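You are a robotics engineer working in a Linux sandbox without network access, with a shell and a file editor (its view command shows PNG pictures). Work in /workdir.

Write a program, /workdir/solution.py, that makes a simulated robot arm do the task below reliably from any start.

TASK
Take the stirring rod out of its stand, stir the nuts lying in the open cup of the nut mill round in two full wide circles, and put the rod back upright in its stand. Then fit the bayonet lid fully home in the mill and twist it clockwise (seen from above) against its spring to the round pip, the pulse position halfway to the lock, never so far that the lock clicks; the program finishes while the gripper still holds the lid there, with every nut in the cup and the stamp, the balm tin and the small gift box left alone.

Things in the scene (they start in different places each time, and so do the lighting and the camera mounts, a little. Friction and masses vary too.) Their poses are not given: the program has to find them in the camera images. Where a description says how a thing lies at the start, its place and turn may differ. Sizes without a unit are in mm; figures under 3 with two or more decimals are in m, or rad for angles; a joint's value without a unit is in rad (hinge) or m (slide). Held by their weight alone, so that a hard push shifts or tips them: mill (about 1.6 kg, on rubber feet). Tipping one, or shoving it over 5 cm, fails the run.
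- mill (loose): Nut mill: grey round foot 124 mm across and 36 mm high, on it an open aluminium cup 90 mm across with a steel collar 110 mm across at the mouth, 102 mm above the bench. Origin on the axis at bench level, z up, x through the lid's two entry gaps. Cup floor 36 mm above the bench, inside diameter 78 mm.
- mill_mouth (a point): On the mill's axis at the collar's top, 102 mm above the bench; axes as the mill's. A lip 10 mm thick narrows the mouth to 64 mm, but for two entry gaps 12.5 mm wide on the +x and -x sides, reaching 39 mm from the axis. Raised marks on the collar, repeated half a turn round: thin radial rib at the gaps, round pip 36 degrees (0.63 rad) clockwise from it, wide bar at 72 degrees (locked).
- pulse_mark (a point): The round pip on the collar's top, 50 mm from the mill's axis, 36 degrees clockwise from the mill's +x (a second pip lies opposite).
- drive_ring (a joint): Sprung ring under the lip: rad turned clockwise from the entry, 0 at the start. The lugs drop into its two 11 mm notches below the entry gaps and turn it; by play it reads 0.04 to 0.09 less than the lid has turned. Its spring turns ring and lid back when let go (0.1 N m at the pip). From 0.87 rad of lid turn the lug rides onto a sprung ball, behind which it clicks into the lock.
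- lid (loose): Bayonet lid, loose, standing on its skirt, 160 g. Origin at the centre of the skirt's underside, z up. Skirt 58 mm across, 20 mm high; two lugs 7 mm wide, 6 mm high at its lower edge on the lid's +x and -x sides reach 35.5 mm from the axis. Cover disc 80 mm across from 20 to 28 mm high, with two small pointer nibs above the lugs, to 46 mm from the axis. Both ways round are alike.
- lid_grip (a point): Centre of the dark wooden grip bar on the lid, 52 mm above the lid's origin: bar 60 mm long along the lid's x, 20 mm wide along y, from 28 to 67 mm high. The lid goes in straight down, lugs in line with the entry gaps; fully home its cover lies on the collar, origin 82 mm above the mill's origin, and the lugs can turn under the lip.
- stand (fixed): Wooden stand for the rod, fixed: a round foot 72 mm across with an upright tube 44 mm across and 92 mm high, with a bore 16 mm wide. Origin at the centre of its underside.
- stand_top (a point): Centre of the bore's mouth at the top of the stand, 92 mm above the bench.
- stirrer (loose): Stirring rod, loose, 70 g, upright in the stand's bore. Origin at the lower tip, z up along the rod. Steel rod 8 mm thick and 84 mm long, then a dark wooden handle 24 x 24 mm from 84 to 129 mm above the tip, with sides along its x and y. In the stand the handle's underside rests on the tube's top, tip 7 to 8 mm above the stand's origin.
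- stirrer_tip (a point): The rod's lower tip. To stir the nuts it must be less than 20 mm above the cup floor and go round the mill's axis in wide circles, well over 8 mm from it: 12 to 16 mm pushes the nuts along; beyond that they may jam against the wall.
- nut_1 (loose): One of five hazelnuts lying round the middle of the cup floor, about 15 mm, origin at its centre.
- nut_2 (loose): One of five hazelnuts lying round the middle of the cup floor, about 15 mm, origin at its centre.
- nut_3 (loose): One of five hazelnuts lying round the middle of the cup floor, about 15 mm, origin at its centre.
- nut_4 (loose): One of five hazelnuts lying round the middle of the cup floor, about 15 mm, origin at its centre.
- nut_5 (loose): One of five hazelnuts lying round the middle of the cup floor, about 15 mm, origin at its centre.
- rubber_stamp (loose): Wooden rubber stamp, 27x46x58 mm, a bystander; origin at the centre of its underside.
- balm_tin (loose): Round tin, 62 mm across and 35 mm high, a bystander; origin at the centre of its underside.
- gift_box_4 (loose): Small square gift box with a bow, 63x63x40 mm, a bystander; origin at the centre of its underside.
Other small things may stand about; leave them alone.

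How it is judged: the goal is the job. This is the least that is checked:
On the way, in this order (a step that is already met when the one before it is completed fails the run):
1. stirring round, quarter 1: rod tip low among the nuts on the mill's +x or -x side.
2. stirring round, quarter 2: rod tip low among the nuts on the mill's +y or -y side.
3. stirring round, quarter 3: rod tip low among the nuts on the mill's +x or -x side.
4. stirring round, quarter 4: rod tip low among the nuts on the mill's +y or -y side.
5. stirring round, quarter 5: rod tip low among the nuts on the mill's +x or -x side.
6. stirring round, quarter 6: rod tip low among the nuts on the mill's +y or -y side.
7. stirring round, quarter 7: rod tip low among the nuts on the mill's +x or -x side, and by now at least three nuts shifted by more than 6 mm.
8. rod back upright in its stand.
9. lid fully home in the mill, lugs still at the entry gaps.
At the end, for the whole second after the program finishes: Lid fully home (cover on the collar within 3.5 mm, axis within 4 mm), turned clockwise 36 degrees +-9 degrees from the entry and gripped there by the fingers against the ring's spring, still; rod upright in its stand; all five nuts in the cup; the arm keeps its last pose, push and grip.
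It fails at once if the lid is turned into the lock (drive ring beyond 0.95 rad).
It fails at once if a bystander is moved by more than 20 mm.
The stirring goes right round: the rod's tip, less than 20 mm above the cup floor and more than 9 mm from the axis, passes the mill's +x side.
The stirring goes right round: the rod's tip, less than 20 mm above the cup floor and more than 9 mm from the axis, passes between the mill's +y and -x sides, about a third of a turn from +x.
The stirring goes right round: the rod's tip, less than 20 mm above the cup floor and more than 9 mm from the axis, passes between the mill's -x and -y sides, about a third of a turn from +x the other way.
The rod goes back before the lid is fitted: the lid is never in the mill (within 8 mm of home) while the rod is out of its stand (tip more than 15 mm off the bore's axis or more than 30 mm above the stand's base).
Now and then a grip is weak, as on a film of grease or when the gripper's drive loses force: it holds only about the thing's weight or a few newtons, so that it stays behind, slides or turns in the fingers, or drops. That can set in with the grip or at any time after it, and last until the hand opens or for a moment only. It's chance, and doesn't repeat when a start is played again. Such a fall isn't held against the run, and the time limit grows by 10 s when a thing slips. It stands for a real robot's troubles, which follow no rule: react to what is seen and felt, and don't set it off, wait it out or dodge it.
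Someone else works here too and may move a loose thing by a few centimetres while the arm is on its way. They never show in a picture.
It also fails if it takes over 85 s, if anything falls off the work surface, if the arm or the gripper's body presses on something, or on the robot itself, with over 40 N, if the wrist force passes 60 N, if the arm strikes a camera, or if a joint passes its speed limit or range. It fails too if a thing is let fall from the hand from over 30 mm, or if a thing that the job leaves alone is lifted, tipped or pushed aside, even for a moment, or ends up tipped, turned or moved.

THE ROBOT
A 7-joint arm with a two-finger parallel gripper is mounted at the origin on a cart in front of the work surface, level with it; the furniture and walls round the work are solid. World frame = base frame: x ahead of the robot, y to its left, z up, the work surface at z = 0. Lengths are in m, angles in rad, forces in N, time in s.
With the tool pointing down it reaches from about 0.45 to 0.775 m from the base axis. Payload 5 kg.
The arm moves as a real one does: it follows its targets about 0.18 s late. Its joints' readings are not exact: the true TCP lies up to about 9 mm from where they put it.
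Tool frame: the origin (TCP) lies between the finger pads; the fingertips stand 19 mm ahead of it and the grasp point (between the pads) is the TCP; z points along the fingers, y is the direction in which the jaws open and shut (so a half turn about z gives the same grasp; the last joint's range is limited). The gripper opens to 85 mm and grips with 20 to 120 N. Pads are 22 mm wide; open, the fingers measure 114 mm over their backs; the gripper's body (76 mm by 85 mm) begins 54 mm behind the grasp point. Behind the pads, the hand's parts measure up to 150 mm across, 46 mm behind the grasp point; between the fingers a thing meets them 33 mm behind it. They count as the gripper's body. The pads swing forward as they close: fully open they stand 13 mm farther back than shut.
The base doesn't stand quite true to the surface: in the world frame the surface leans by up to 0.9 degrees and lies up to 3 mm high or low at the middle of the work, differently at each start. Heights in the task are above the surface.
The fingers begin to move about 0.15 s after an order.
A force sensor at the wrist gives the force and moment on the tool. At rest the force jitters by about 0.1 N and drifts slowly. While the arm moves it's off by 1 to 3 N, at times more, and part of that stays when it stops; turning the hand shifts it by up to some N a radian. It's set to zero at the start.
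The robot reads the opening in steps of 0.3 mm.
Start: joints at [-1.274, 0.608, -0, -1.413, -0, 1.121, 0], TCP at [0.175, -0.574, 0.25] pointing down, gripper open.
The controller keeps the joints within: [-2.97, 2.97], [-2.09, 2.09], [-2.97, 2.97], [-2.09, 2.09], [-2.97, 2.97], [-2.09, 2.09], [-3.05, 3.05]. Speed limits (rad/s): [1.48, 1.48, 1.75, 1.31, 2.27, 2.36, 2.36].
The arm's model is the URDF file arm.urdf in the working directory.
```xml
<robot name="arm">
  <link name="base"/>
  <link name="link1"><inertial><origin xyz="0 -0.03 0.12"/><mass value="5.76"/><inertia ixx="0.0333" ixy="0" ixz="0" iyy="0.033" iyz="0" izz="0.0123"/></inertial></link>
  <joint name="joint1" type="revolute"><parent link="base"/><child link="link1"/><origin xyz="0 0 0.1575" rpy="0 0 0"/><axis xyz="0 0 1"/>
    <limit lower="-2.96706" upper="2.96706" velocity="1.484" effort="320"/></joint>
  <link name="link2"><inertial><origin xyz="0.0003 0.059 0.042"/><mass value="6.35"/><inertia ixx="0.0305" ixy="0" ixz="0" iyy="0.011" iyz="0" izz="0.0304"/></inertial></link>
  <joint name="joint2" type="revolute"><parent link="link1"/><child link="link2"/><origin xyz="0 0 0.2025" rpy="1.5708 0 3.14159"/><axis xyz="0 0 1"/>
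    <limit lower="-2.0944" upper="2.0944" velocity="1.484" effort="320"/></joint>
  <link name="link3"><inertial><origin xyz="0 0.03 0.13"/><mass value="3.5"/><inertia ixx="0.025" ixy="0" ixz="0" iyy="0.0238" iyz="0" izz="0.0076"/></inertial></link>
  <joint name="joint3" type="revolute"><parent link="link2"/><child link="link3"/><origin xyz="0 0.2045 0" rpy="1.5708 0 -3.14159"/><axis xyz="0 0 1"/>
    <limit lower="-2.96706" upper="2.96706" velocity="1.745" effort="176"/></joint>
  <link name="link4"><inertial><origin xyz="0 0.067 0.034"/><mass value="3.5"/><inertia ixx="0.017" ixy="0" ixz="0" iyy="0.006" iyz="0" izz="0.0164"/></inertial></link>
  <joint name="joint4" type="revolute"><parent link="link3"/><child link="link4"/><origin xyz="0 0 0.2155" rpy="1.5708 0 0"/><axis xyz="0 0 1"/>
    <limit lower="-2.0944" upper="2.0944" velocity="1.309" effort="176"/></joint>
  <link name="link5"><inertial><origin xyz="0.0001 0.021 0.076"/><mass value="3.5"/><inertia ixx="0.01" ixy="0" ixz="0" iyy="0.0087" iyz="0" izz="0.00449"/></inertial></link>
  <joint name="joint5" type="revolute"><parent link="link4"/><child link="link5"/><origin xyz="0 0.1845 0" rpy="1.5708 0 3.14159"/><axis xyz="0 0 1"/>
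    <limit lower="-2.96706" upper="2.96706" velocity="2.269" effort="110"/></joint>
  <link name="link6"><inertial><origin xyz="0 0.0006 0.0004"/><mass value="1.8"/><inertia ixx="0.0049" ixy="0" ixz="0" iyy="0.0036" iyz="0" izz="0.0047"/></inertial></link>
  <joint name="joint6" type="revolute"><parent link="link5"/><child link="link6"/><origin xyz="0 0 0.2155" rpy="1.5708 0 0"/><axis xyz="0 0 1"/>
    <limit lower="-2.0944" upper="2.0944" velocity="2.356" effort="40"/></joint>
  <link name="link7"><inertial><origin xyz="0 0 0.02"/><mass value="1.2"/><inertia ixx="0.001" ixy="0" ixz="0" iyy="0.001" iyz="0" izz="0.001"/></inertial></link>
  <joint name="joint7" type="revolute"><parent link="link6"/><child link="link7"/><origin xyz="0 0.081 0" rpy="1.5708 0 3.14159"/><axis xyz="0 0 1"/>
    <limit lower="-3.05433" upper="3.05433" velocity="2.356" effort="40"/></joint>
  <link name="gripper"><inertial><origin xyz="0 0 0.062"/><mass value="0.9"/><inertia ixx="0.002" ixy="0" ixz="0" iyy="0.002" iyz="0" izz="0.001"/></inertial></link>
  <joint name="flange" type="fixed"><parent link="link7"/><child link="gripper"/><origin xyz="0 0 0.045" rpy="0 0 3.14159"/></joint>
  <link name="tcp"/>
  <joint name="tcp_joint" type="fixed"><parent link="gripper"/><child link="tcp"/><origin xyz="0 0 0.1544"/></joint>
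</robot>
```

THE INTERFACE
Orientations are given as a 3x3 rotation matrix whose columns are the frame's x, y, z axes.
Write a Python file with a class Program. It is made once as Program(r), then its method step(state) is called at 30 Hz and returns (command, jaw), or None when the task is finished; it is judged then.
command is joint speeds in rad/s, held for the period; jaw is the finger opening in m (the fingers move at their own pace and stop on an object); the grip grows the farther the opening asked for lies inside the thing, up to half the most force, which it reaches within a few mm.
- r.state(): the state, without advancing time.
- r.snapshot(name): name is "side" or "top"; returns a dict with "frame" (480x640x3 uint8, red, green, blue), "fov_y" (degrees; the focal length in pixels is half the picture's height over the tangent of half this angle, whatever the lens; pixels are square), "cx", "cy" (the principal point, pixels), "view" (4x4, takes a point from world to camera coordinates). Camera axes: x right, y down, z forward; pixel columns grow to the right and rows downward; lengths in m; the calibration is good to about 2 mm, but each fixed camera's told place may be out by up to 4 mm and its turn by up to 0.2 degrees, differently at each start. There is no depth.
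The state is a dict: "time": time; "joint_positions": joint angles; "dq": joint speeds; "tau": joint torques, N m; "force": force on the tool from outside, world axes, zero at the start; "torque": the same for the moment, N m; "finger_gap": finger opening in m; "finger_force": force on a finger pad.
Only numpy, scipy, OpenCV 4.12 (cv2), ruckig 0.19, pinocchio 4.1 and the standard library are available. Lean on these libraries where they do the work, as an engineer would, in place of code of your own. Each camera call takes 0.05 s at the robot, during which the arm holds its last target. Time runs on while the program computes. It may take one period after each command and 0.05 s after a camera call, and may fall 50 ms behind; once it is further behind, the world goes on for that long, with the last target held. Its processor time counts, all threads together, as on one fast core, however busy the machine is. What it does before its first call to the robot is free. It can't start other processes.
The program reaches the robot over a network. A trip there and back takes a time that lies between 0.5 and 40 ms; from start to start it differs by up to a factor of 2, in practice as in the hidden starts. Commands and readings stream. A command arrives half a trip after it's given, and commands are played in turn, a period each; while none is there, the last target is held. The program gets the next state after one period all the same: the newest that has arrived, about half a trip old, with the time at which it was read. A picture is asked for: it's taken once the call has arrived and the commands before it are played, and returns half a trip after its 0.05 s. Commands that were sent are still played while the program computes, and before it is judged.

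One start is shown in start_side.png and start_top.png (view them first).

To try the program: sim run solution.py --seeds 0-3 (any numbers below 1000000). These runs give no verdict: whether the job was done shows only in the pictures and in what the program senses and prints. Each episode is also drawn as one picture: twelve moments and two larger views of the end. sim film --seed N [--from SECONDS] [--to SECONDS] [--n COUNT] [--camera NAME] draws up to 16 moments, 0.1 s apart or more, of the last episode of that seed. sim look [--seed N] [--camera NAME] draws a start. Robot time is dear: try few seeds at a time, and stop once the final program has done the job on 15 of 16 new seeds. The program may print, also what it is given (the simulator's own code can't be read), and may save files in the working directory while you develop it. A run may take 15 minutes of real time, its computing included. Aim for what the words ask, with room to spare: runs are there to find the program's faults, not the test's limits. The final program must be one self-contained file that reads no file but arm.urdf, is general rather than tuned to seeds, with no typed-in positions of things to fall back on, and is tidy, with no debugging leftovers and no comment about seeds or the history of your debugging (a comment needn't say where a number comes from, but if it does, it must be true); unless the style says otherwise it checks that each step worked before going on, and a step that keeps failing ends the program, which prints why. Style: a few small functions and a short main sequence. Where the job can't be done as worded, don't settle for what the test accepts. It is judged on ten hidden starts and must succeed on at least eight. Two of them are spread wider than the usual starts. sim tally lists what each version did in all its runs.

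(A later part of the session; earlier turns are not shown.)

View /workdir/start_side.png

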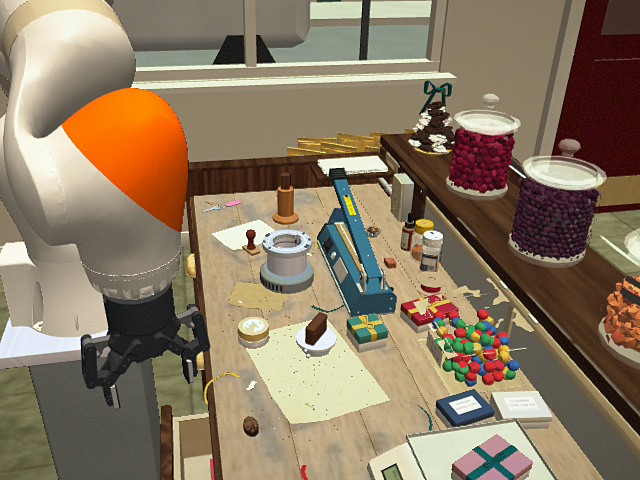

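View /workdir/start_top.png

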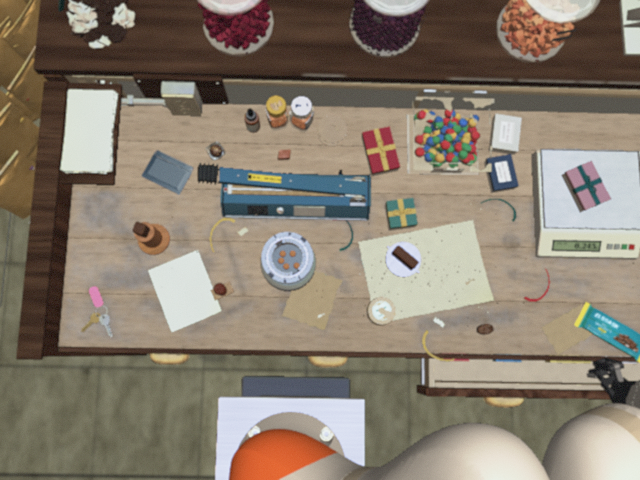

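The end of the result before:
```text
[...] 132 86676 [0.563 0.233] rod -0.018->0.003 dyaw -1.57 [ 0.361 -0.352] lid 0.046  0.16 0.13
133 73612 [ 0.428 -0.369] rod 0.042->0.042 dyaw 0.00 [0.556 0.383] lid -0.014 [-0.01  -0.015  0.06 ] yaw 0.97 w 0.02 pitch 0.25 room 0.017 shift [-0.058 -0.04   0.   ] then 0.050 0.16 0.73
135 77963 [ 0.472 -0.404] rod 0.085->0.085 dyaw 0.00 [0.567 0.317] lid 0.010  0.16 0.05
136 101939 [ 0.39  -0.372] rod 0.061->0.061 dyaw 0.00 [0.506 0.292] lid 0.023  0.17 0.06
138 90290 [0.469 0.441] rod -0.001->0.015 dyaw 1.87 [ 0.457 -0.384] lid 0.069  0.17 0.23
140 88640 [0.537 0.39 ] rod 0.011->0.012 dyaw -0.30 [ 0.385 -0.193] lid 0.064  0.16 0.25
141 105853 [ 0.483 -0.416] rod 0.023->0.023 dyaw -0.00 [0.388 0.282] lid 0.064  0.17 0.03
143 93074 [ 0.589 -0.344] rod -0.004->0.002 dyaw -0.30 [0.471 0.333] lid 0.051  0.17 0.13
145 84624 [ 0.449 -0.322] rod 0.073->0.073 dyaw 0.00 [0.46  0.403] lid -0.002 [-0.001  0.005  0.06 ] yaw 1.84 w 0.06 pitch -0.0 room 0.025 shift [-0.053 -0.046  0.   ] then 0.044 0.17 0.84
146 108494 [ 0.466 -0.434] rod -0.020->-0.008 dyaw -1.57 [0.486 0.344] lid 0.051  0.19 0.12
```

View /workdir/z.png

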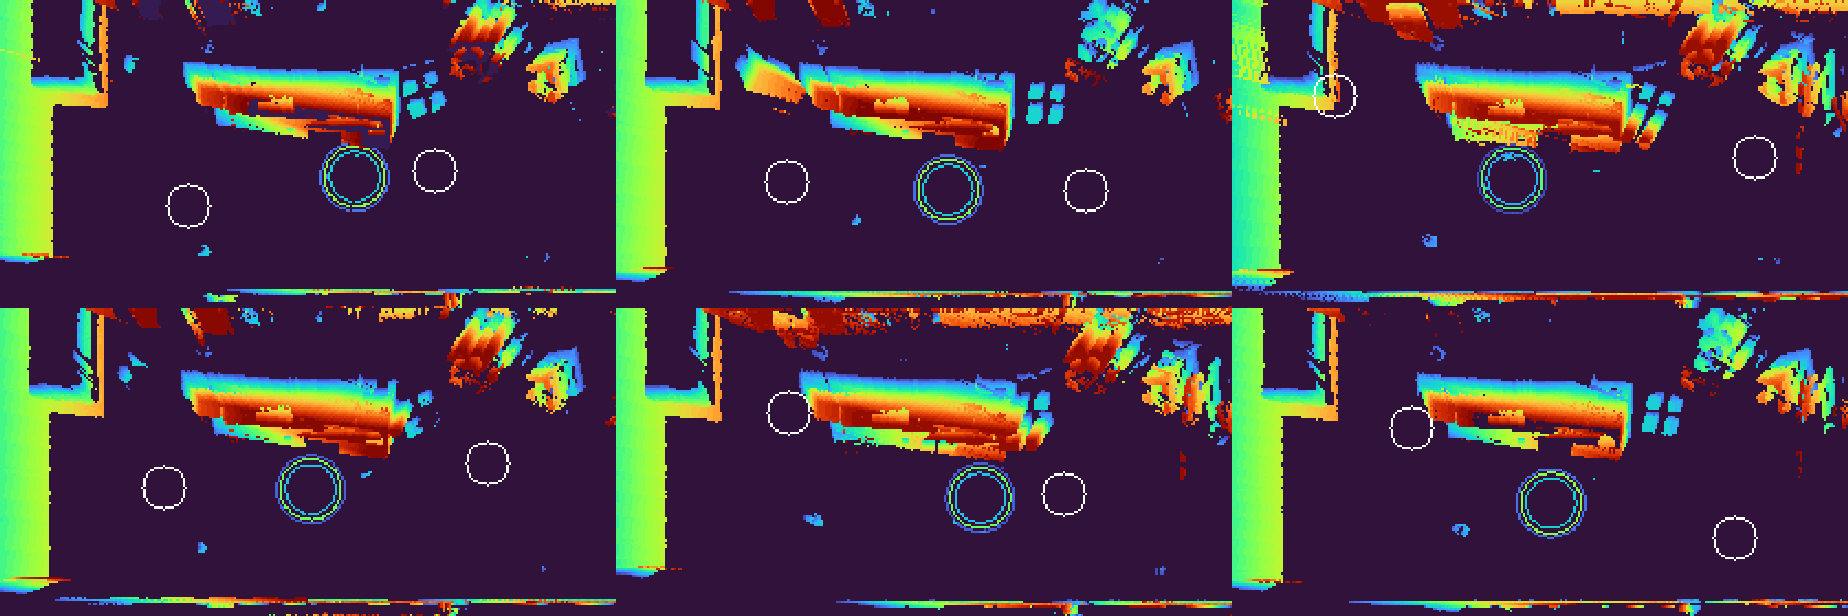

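```bash
cd /workdir && cat solution.py | head -560
```

```bash
cd /workdir && cat solution.py | tail -n +561; cat t14.py
```

```text
"""Stir the nuts in the mill, put the rod back, fit the lid and hold it at the pulse mark.

Things are found by fitting their outlines to both pictures. The arm's own error is learnt on the
way, from sightings of the wrist and from light touches, so that it moves in the cameras' frame.
Motions are generators that yield one command per period. Lengths are in m, angles in rad.
"""
from dataclasses import dataclass

import cv2
import numpy as np
import pinocchio as pin
import ruckig
from scipy.optimize import lsq_linear

cv2.setNumThreads(1)

DT = 1 / 30
UP = np.array([0.0, 0.0, 1.0])
SPEED_LIMIT = np.array([1.48, 1.48, 1.75, 1.31, 2.27, 2.36, 2.36])
JOINT_LIMIT = np.array([2.97, 2.09, 2.97, 2.09, 2.97, 2.09, 3.05]) - 0.01
FINGERTIP, FLANGE = 0.019, 0.1544  # ahead of and behind the TCP

COLLAR, CUP_FLOOR, MOUTH_RADIUS = 0.102, 0.036, 0.032
STAND_TOP = 0.092
ROD_RADIUS, SHAFT, ROD_LENGTH, HANDLE = 0.004, 0.084, 0.129, 0.024
ROD_REST = STAND_TOP - SHAFT  # height of the tip in the stand
BAR, BAR_TOP, LID_HOME = 0.020, 0.067, 0.082
PULSE = np.radians(36)

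ROD_GRIP, LID_GRIP = 0.107, 0.054  # TCP above the thing's origin
STIR_RADIUS, STIR_HEIGHT, STIR_TURNS, STIR_RATE = 0.0155, 0.007, 2.2, 2.6
CARRY_HEIGHT, CARRY_RADIUS = 0.142, 0.48  # loads go low and near the base, short of the tall clutter
FREE_HEIGHT = 0.25  # the empty hand goes over the clutter
FACING = -0.2  # tool yaw that shows the side camera how a load sits between the pads
STEEP = 0.1  # a load turned farther than this in the fingers is put down and gripped anew
ROOM = 0.006  # least clearance wanted round the hand
TRIES = 5

AREA_MIN, AREA_MAX, CELL = np.array([0.22, -0.56]), np.array([0.78, 0.56]), 0.002  # searched part of the bench


class Trouble(Exception):
    """A step did not work; it may be tried again."""


class Failure(Exception):
    """A step keeps failing."""


def unit(v):
    return v / np.linalg.norm(v, axis=-1, keepdims=True)


def turn(yaw, tilt=0.0):
    return pin.rpy.rpyToMatrix(0.0, tilt, yaw)


def tool_axes(yaw, pitch=0.0):
    """The tool pointing down, then pitched about the jaws' axis."""
    return pin.rpy.rpyToMatrix(np.pi, -pitch, yaw)


def held_pose(p, R, offset, length, lean):
    """Pose of a load in a tool at p, R. It can only move in the plane of the pads: its axis passes
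    `offset` from the TCP, its origin is `length` below, and it is upright when the tool's pitch is `lean`."""
    axes = R @ tool_axes(0, lean).T
    return p + axes @ [offset, 0, -length], axes


def grip_of(origin, lean):
    """The offset, length and lean of a load with this origin in the tool's frame."""
    x, _, z = tool_axes(0, lean) @ origin
    return np.array([x, -z, lean])


def nearest(angle, to, period):
    return to + (angle - to + period / 2) % period - period / 2


def bearing(p):
    return np.arctan2(p[1], p[0])


def grid(*axes):
    return np.stack(np.meshgrid(*axes), -1).reshape(-1, len(axes))


def steps(reach, step):
    return np.linspace(-reach, reach, 1 + 2 * round(reach / step))


# ---------------------------------------------------------------- pictures: rough search

class View:
    """A picture and the camera that took it."""

    def __init__(self, shot, shift):
        self.image = shot["frame"].astype(np.float32)
        f = 0.5 * len(self.image) / np.tan(np.radians(shot["fov_y"]) / 2)
        R = shot["view"][:3, :3]
        self.matrix = np.array([[f, 0, shot["cx"]], [0, f, shot["cy"]], [0, 0, 1]]) @ R
        self.eye = shift - R.T @ shot["view"][:3, 3]

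    def project(self, points):
        h = (points - self.eye) @ self.matrix.T
        return h[..., :2] / h[..., 2:]

    def sample(self, pixels):
        return cv2.remap(self.image, pixels.astype(np.float32), None, cv2.INTER_LINEAR,
                         borderMode=cv2.BORDER_REPLICATE)

    def across(self, p):
        """The two directions, right and up, in which this camera can measure p."""
        ray = unit(p - self.eye)
        right = unit(np.cross(ray, UP))
        return np.array([right, np.cross(right, ray)])

    def plan(self, z, image=None):
        """The picture, or an image made from it, laid out on the level plane at height z."""
        image = self.image if image is None else image
        H = self.matrix @ np.column_stack([[CELL, 0, 0], [0, CELL, 0], np.append(AREA_MIN, z) - self.eye])
        size = np.round((AREA_MAX - AREA_MIN) / CELL).astype(int)
        return cv2.warpPerspective(image, H, tuple(size), flags=cv2.INTER_LINEAR | cv2.WARP_INVERSE_MAP,
                                   borderMode=cv2.BORDER_REPLICATE)


def polar_grid(radius):
    y, x = np.meshgrid(*[steps(radius + 3 * CELL, CELL)] * 2, indexing="ij")
    return np.hypot(x, y), np.arctan2(y, x)


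def circle_map(view, radius, z):
    """How well the edges round each cell of the plan line up with a circle."""
    plan = view.plan(z)
    gx, gy = cv2.Sobel(plan, -1, 1, 0, scale=1 / 8), cv2.Sobel(plan, -1, 0, 1, scale=1 / 8)
    xx, yy, xy = (cv2.transform(a, np.ones((1, 3))) for a in (gx * gx, gy * gy, gx * gy))
    strength = xx + yy + 60
    r, angle = polar_grid(CELL * np.ceil(radius / CELL))
    ring = np.exp(-0.5 * ((r - radius) / 0.0015) ** 2)
    return (cv2.filter2D((xx - yy) / strength, -1, ring * np.cos(2 * angle))
            + cv2.filter2D(2 * xy / strength, -1, ring * np.sin(2 * angle))) / ring.sum()


def dark_map(view, z, inner, outer):
    """How much darker each cell of the plan is than a ring round it."""
    grey = cv2.cvtColor(view.plan(z), cv2.COLOR_RGB2GRAY)
    r, _ = polar_grid(outer)
    middle, around = (cv2.filter2D(grey, -1, k / k.sum()) for k in (r <= 0.009, (r >= inner) & (r <= outer)))
    return (around - middle) / (around + 20)


def new_wood_map(view, before, z):
    """Share of the plan round each cell that has turned dark brown since the earlier picture."""
    now = view.plan(z)
    red, green, blue = cv2.split(now)
    brown = (red < 0.85 * np.median(red)) & (green < 0.85 * red) & (blue < 0.85 * red)
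    changed = cv2.transform(cv2.absdiff(now, before.plan(z)), np.ones((1, 3))) > 50
    return cv2.GaussianBlur((brown & changed).astype(np.float32), (0, 0), 0.009 / CELL)


def peaks(score, count):
    """The plan's best places, with their scores."""
    for _ in range(count):
        _, value, _, cell = cv2.minMaxLoc(score)
        cv2.circle(score, cell, 15, -1, -1)
        yield AREA_MIN + np.array(cell) * CELL, value


# ---------------------------------------------------------------- pictures: outlines
# An outline takes the camera's place in the thing's frame and gives pieces of (points, tangents).

def arc(radius, z, towards, half=np.pi / 2):
    a = bearing(towards) + np.linspace(-half, half, int(half * radius / 0.002))
    c, s = np.cos(a), np.sin(a)
    return np.column_stack([radius * c, radius * s, z + 0 * a]), np.column_stack([-s, c, 0 * a])


def segment(a, b):
    n = max(2, int(np.linalg.norm(b - a) / 0.003))
    return a + np.linspace(0.2, 0.8, n)[:, None] * (b - a), np.tile(unit(b - a), (n, 1))


def flanks(radius, z0, z1, eye):
    side = radius * unit(np.array([-eye[1], eye[0], 0]))
    return [segment(s + z0 * UP, s + z1 * UP) for s in (side, -side)]


def block(length, width, z0, z1, eye):
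    """Silhouette of a dark block with rounded edges, which looks a little smaller than it is."""
    x, y, z, c = length / 2 - 0.001, width / 2 - 0.001, z1 - 0.001, 0.002
    quarter = np.array([[x - c, y, z0], [x, y - c, z0], [x - c, y, z - c], [x, y - c, z - c], [x - c, y - c, z]])
    corners = np.vstack([quarter * [i, j, 1] for i in (-1, 1) for j in (-1, 1)])
    flat = unit(corners - eye) @ np.linalg.svd(eye[None])[2][1:].T
    hull = corners[cv2.convexHull(1000 * flat.astype(np.float32), returnPoints=False).ravel()]
    return [segment(a, b) for a, b in zip(hull, np.roll(hull, 1, 0)) if np.linalg.norm(a - b) > 0.008]


def from_side(eye):
    return unit(eye)[2] < 0.8


def mill_outline(eye):
    mouth = [arc(0.055, COLLAR, eye, np.pi), arc(MOUTH_RADIUS, COLLAR, -eye)]
    return mouth + (flanks(0.045, 0.04, 0.075, eye) + [arc(0.062, 0.002, eye)] if from_side(eye) else [])


def stand_outline(eye):
    if from_side(eye):
        return [arc(0.022, STAND_TOP, eye), arc(0.022, 0.016, eye), arc(0.036, 0.002, eye), *flanks(0.022, 0.015, STAND_TOP, eye)]
    return [arc(0.022, STAND_TOP, eye), arc(0.036, 0.008, eye, 2.0)]


def handle_outline(eye):
    return block(HANDLE, HANDLE, SHAFT, ROD_LENGTH, eye)


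def shaft_outline(eye):
    return flanks(ROD_RADIUS, -0.015, SHAFT + 0.005, eye)


def rod_outline(eye):
    return handle_outline(eye) + shaft_outline(eye)


def lid_outline(eye):
    return block(0.060, BAR, 0.028, BAR_TOP, eye) + [arc(0.040, 0.028, eye, 2.0 if from_side(eye) else np.pi)]


def raised_lid_outline(eye):
    return lid_outline(eye) + [arc(0.029, 0, eye, 1.2)]


def wrist_outline(eye):
    """The gripper's dark base and the rim of the light flange above it; the origin is the TCP."""
    return flanks(0.037, 0.110, 0.145, eye) + [arc(0.036, FLANGE, eye, 1.0)]


def find_edges(view, outline, p, R, reach):
    """Search across the outline, `reach` pixels each way, for the picture's edges."""
    points, tangents = map(np.vstack, zip(*outline((view.eye - p) @ R)))
    pixels = view.project(points @ R.T + p)
    along = unit(view.project((points + 1e-4 * tangents) @ R.T + p) - pixels)
    normal = along[:, ::-1] * [1, -1]
    s = steps(reach + 1, 0.25)
    profile = sum(view.sample((pixels + k * along)[:, None] + s[:, None] * normal[:, None]) for k in (-0.7, 0, 0.7))
    step = np.linalg.norm(profile[:, 6:] - profile[:, :-6], axis=2) / 3
    s, before, here, after = s[4:-4], step[:, :-2], step[:, 1:-1], step[:, 2:]
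    merit = (here >= before) * (here >= after) * here ** 0.7 * np.exp(-0.5 * (s / reach) ** 2)
    best = np.arange(len(points)), merit.argmax(1)
    a, b, c = before[best], here[best], after[best]
    miss = s[best[1]] + 0.25 * np.clip(0.5 * (a - c) / np.minimum(a - 2 * b + c, -1e-6), -1, 1)
    return points, normal, pixels + miss[:, None] * normal, np.minimum(b / 40, 1) * (merit[best] > 0), miss


def agreement(view, outline, p, R):
    """For each point of the outline, 1 if it lies on a clear edge, down to 0 if not."""
    *_, weight, miss = find_edges(view, outline, p, R, 2)
    return weight * np.exp(-0.5 * (miss / 0.6) ** 2)


def fit(views, outline, pose_of, x, reaches):
    """Pull the pose parameters x onto the edges; returns them and the fit's quality, 0 to 1."""
    x = np.array(x, float)
    for reach in reaches:
        found = [find_edges(view, outline, *pose_of(x), reach) for view in views]

        def misses(x):
            p, R = pose_of(x)
            return np.concatenate([np.sum((view.project(points @ R.T + p) - edges) * normal, axis=1)
                                   for view, (points, normal, edges, _, _) in zip(views, found)])

        r, weight, dx = misses(x), np.concatenate([f[3] for f in found]), np.zeros_like(x)
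        J = np.column_stack([(misses(x + d) - r) / 1e-5 for d in 1e-5 * np.eye(len(x))])
        for _ in range(5):
            JW = J.T * weight / (1 + ((r + J @ dx) / (0.35 * reach)) ** 2)
            dx = -np.linalg.solve(JW @ J + 10 * np.eye(len(x)), JW @ r)
        x += dx
    return x, np.mean(np.concatenate([agreement(view, outline, *pose_of(x)) for view in views]))


def best_fit(views, outline, pose_of, starts):
    rough = max((fit(views, outline, pose_of, x, (3, 2)) for x in starts), key=lambda found: found[1])
    return fit(views, outline, pose_of, rough[0], (2, 1.5))


# ---------------------------------------------------------------- pictures: things

@dataclass
class Thing:
    p: np.ndarray
    yaw: float
    tilt: float = 0.0
    side: View = None  # the side picture from when it was found


def fit_from_top(top, outline, xy, z, yaws):
    x, quality = best_fit([top], outline, lambda x: (np.append(x[:2], z), turn(x[2])), [[*xy, yaw] for yaw in yaws])
    return Thing(np.append(x[:2], z), x[2]), quality


def find_from_top(top, name, outline, score, z, yaws=(0.0,)):
    """Of the best places in the plan, the one where score and fit together are highest."""
    found = [(*fit_from_top(top, outline, xy, z, yaws), value) for xy, value in peaks(score, 3)]
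    thing, quality, _ = max(found, key=lambda f: f[1] + 0.4 * f[2])
    if quality < 0.5:
        raise Trouble(f"cannot see the {name} standing anywhere")
    return thing


def triangulate(top, side, outline, thing, rise, least=0.5):
    """Slide a thing along the top camera's ray until it fits the side picture, if it shows there."""
    axes = np.array([side.across(thing.p)[0], unit(top.eye - thing.p)])
    x, quality = best_fit([side], outline, lambda x: (thing.p + x @ axes, turn(thing.yaw)),
                          grid(steps(0.008, 0.008), steps(rise, 0.005)))
    return Thing(thing.p + x @ axes * (quality > least), thing.yaw, side=side)


def mill_yaw(view, p):
    """Direction of the entry gaps, from the dark rib, pip and bar on the collar."""
    degrees = np.arange(360.0)
    a, r = np.radians(degrees), np.linspace(0.048, 0.052, 5)[:, None]
    ring = p + np.stack([r * np.cos(a), r * np.sin(a), COLLAR + 0.001 + 0 * r * a], -1)
    grey = view.sample(view.project(ring)).mean((0, 2))
    dark = np.clip(1 - grey / np.median(grey), -0.05, 0.5)
    marks = sum(depth * np.exp(-0.5 * (nearest(degrees + at, 0, 180) / width) ** 2)
                for at, width, depth in ((0, 1.8, 0.7), (36, 2.3, 0.8), (72, 4.0, 1.0)))
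    match = np.array([np.roll(unit(marks - marks.mean()), k) for k in range(180)]) @ unit(dark - dark.mean())
    k = match.argmax()
    a, b, c = match[k - 1], match[k], match[(k + 1) % 180]
    if b < 0.5:
        raise Trouble("cannot read the marks on the mill's collar")
    return nearest(np.radians(k + 0.5 * (a - c) / (a - 2 * b + c)), 0, np.pi)


def mill_from_top(top):
    score = circle_map(top, 0.055, COLLAR) + 0.7 * (circle_map(top, MOUTH_RADIUS, COLLAR) + circle_map(top, 0.062, 0.015))
    return find_from_top(top, "mill", mill_outline, score, 0.0)


def find_mill(top, side):
    mill = triangulate(top, side, mill_outline, mill_from_top(top), 0.01)
    mill.yaw = mill_yaw(top, mill.p)
    return mill


def top_camera_shift(top, side):
    """The sideways shift that makes the top camera's ray to the mill meet the side camera's."""
    seen = mill_from_top(top)
    step = triangulate(top, side, mill_outline, seen, 0.01).p - seen.p
    ray = top.eye - seen.p
    return step - ray * step[2] / ray[2]


def find_stand(top, side, z):
    score = circle_map(top, 0.036, z + 0.010) + circle_map(top, 0.022, z + STAND_TOP) + dark_map(top, z + 0.137, 0.018, 0.030)
    seen = find_from_top(top, "stand", stand_outline, score, z)
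    return triangulate(top, side, stand_outline, seen, 0.005)


def find_lid(top, side, mill):
    """The lid standing on the bench or, after a fall, on the mill."""
    z = mill.p[2]
    score = circle_map(top, 0.040, z + 0.028) + 1.5 * dark_map(top, z + 0.055, 0.028, 0.038)
    seen = find_from_top(top, "lid", lid_outline, score, z, np.arange(8) * np.pi / 8)
    raised = seen.p + (top.eye - seen.p) * (COLLAR - 0.005) / (top.eye - seen.p)[2]
    if np.linalg.norm((raised - mill.p)[:2]) < 0.06:
        seen, _ = fit_from_top(top, lid_outline, raised[:2], raised[2], [seen.yaw])
        return triangulate(top, side, lid_outline, seen, 0.015, 0.4)
    return triangulate(top, side, lid_outline, seen, 0.005, 0.75)


def rod_in_stand(top, first_top, stand):
    """The rod if its handle's top shows over the stand as it did at the start, else None."""
    rest = stand.p + ROD_REST * UP
    patch = top.project(rest + grid(steps(0.006, 0.002), steps(0.006, 0.002), [ROD_LENGTH]))[None]
    if np.abs(top.sample(patch) - first_top.sample(patch)).mean() > 20:
        return None
    return Thing(rest, fit_from_top(top, handle_outline, rest[:2], rest[2], np.arange(6) * np.pi / 12)[0].yaw)


def find_fallen_rod(top, side, first_top, mill, lid):
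    """The rod resting on the mill or lying on the bench; its yaw points from tip to handle."""
    lying, headings = np.arccos((HANDLE / 2 - ROD_RADIUS) / SHAFT), np.arange(0, 2 * np.pi, 0.06)
    on_bench, on_mill = mill.p[2] + HANDLE / 2 + 0.002, mill.p[2] + COLLAR + 0.02

    def pose_of(x):  # from the handle's centre
        R = turn(x[3], x[4])
        return x[:3] - (SHAFT + ROD_LENGTH) / 2 * R[:, 2], R

    def lying_pose_of(x):
        return pose_of(np.r_[x[:2], on_bench, x[2], lying])

    def handles(z):
        return [xy for xy, _ in peaks(new_wood_map(top, first_top, z), 2) if np.linalg.norm(xy - lid.p[:2]) > 0.045]

    starts = [[*xy, on_mill, bearing(xy - mill.p[:2]) + yaw, tilt] for xy in handles(on_mill)
              if np.linalg.norm(xy - mill.p[:2]) < 0.09 for yaw, tilt in grid(steps(0.6, 0.3), [0.4, 0.7, 1.0, 1.25, lying])]
    if starts:
        x, _ = best_fit([top, side], rod_outline, pose_of, starts)
        x, quality = best_fit([top, side], rod_outline, pose_of, x + grid([0], [0], [0], steps(0.18, 0.06), steps(0.48, 0.08)))
        if quality > 0.55:
            return Thing(pose_of(x)[0], x[3], x[4])
    starts = [[*xy, yaw] for xy in handles(on_bench) for yaw in headings]
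    x, quality = best_fit([top], rod_outline, lying_pose_of, starts) if starts else (None, 0)
    if quality < 0.5:
        raise Trouble("cannot find the fallen rod")
    return Thing(lying_pose_of(x)[0], x[2], lying)


def shaft_overhang(view, tip, R):
    """How far the shaft shows beyond where its tip is thought to be."""
    s = np.arange(-0.03, 0.045, 0.0005)
    right = unit(np.cross(R[:, 2], view.eye - tip))
    strips = tip - s[:, None] * R[:, 2] + np.array([-0.008, 0, 0.008])[:, None, None] * right
    left, middle, right = view.sample(view.project(strips))
    contrast = np.minimum(np.linalg.norm(middle - left, axis=1), np.linalg.norm(middle - right, axis=1))
    steel = np.linalg.norm(middle - np.median(middle[s < -0.005], axis=0), axis=1) < 45
    end = s[np.argmax(np.cumsum(np.where(steel, np.minimum(contrast, 25) - 15, -40)))]
    return end - 0.0015  # seen from above, the round tip shows a little beyond its end


def has_moved(thing, outline, side):
    """Whether much of the outline that showed in the side picture has gone from its place."""
    if thing.side is None:
        return False
    before, now = (agreement(view, outline, thing.p, turn(thing.yaw)) for view in (thing.side, side))
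    return np.sum((before > 0.5) & (now < 0.2)) > 0.3 * np.sum(before > 0.5)


# ---------------------------------------------------------------- room for the hand

def dark_shades(view):
    """A picture of where the view is much darker than the bench: black or blue, and brown."""
    bench = np.median(view.plan(0.0)[::8, ::8], axis=(0, 1))
    red, blue = view.image[..., 0] / bench[0], view.image[..., 2] / bench[2]
    return (np.dstack([blue > 1.1 * red, blue <= 1.1 * red]) & (red < 0.6)[..., None]).astype(np.uint8)


def find_clutter(top, side, stand, lid):
    """Points that show the same dark shade in both pictures: the furniture, tools and dark bystanders."""
    from_above, from_aside = dark_shades(top), dark_shades(side)
    for thing, half_x, half_y, height in ((stand, 0.026, 0.026, 0.14), (lid, 0.033, 0.013, BAR_TOP)):
        corners = thing.p + grid([-half_x, half_x], [-half_y, half_y], [0.02, height]) @ turn(thing.yaw).T
        cv2.fillConvexPoly(from_above, cv2.convexHull(np.round(top.project(corners)).astype(np.int32)), (0, 0))
    _, labels, stats, _ = cv2.connectedComponentsWithStats(from_above.max(2))
    large = from_above * (stats[labels, cv2.CC_STAT_AREA] > 250)[..., None]  # small things are not tall
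    points = []
    for z in stand.p[2] + np.arange(0.02, FREE_HEIGHT - 0.02, 0.005):
        both = top.plan(z, large if z > 0.07 else from_above) & side.plan(z, from_aside)
        rows, columns = np.nonzero(both[::2, ::2].any(2))
        points.append(np.column_stack([AREA_MIN + 2 * CELL * np.column_stack([columns, rows]), z + 0 * rows]))
    return np.vstack(points)


def clearance(points, parts, path, R):
    """Least gap between the points and a body moved along a path. Its parts are rounded boxes,
    each (half size in x, half size in y, radius added to those, lowest z, highest z)."""
    places = np.vstack([np.linspace(a, b, 2 + int(np.linalg.norm(b - a) / 0.015)) for a, b in zip(path, path[1:])])
    points = points[np.linalg.norm(points[:, :2] - places[:, :2].mean(0), axis=1) < 0.2]
    x, y, z = np.moveaxis((points @ R).astype(np.float32) - (places @ R).astype(np.float32)[:, None], -1, 0)
    gaps = []
    for half_x, half_y, radius, low, high in parts:
        dx, dy = np.abs(x) - half_x, np.abs(y) - half_y
        across = np.hypot(np.maximum(dx, 0), np.maximum(dy, 0)) + np.minimum(np.maximum(dx, dy), 0) - radius
        gaps.append(np.maximum(across, np.maximum(low - z, z - high)).min(initial=0.1))
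    return min(gaps)


@dataclass
class Grasp:
    p: np.ndarray
    yaw: float
    width: float
    opening: float
    pitch: float = 0.0

    @property
    def back(self):
        return -tool_axes(self.yaw, self.pitch)[:, 2]

    def path(self):
        """Straight down, and the last stretch along the fingers."""
        near = self.p + 0.07 * self.back
        return [np.append(near[:2], max(FREE_HEIGHT, near[2])), near, self.p]

    def room(self, points, path=None):
        """The hand's clearance on its way; very low if a tilt puts the wrist too near the shoulder."""
        path = path or self.path()
        if self.pitch and min(np.linalg.norm(p + 0.28 * self.back - 0.36 * UP) for p in path) < 0.415:
            return -1.0
        gap = self.opening
        hand = [(0.011, gap / 2 + 0.014, 0, -0.025, FINGERTIP), (0.018, gap / 2 + 0.028, 0, -0.046, -0.02),
                (0.020, 0.06 + 0.18 * gap, 0, -0.1, -0.046), (0, 0.005, 0.038, -0.16, -0.054),
                (0, 0, 0.055, -0.21, -0.16), (0, 0, 0.075, -0.35, -0.21)]
        return clearance(points, hand, path, tool_axes(self.yaw, self.pitch))


def plan_rod_grasp(points, rod):
    """The grasp that faces the side camera or, if that is cramped, the one with most room."""
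    face = nearest(rod.yaw, FACING, np.pi / 2)
    grasps = [Grasp(rod.p + ROD_GRIP * UP, nearest(face + quarter + extra, bearing(rod.p) / 2, np.pi), HANDLE, 0.05)
              for extra in (0, 0.3, -0.3) for quarter in (0, np.pi / 2)]
    return grasps[0] if grasps[0].room(points) > 2 * ROOM else max(grasps, key=lambda g: min(g.room(points), 2 * ROOM))


def plain_lid_grasp(lid):
    return Grasp(lid.p + LID_GRIP * UP, nearest(lid.yaw, bearing(lid.p) / 2, np.pi), BAR, 0.05)


def room_for_lid(points, path):
    return clearance(points, [(0, 0, 0.042, 0.0, 0.028), (0, 0, 0.03, 0.028, BAR_TOP)], path, np.eye(3))


def room_to_lift(points, lid):
    return min(plain_lid_grasp(lid).room(points), room_for_lid(points[points[:, 2] > lid.p[2] + 0.065],
                                                               [lid.p, lid.p + CARRY_HEIGHT * UP]))


def plan_lid_grasp(points, lid):
    """None if the lid can be lifted straight out. Else a grasp for drawing it out: high on the bar,
    across it or along it, off centre and tilted as far as is needed to keep clear."""
    if room_to_lift(points, lid) > ROOM:
        return None
    grasps = []
    for quarter, width, opening, reach in ((0, BAR, 0.044, 0.018), (np.pi / 2, 0.060, 0.082, 0.005)):
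        yaw = nearest(lid.yaw + quarter, bearing(lid.p), np.pi)
        for side, pitch in grid([-1, 1], [0.0, 0.25, 0.5, 0.75]):
            grasps.append(Grasp(lid.p + turn(yaw) @ [-side * reach, 0, LID_GRIP + 0.006], yaw, width, opening, side * pitch))
    return max(grasps, key=lambda g: min(g.room(points), 2 * ROOM) - 0.004 * abs(g.pitch))


def plan_way_out(points, lid, grasp):
    """The level shift that brings the lid, held by this grasp, into the open with most room."""
    def merit(shift):
        there = Thing(lid.p + shift, lid.yaw)
        on_way = min(grasp.room(points, [grasp.p + 0.2 * shift, grasp.p + shift, grasp.p + shift + 0.04 * UP]),
                     room_for_lid(points, [lid.p + 0.2 * shift, there.p]))
        reachable = 0.43 < np.linalg.norm(there.p[:2]) < 0.74
        return reachable + min(on_way, 2 * ROOM) + min(room_to_lift(points, there), 4 * ROOM)

    return max((turn(bearing(-lid.p) + angle) @ [0.07, 0, 0] for angle in (0, 0.5, -0.5, 1, -1, 1.6, -1.6)), key=merit)


# ---------------------------------------------------------------- the arm

class Arm:
    """Steers a point fixed in the tool (the TCP or a held thing's origin) to `p`, `yaw` and `pitch`."""

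    def __init__(self, model, state):
        self.model, self.data, self.tcp = model, model.createData(), model.getFrameId("tcp")
        self.error = np.zeros(10)  # seven joint offsets, then the shift into the cameras' frame
        self.covariance, self.error_at = 0.004 ** 2 * np.eye(10), {}
        self.q, self.state, self.zero = state["joint_positions"].copy(), state, np.zeros(6)
        self.jaw, self.held = 0.085, None  # `held` is the width of the thing in the fingers
        self.was_firm, self.slipped = False, False  # `slipped`: the squeeze has jumped since the load was measured
        self.yaw, self.pitch = bearing(self.pose()[1][:, 0]), 0.0
        self.steer(np.zeros(3))

    def pose(self, q=None):
        q = self.state["joint_positions"] if q is None else q
```

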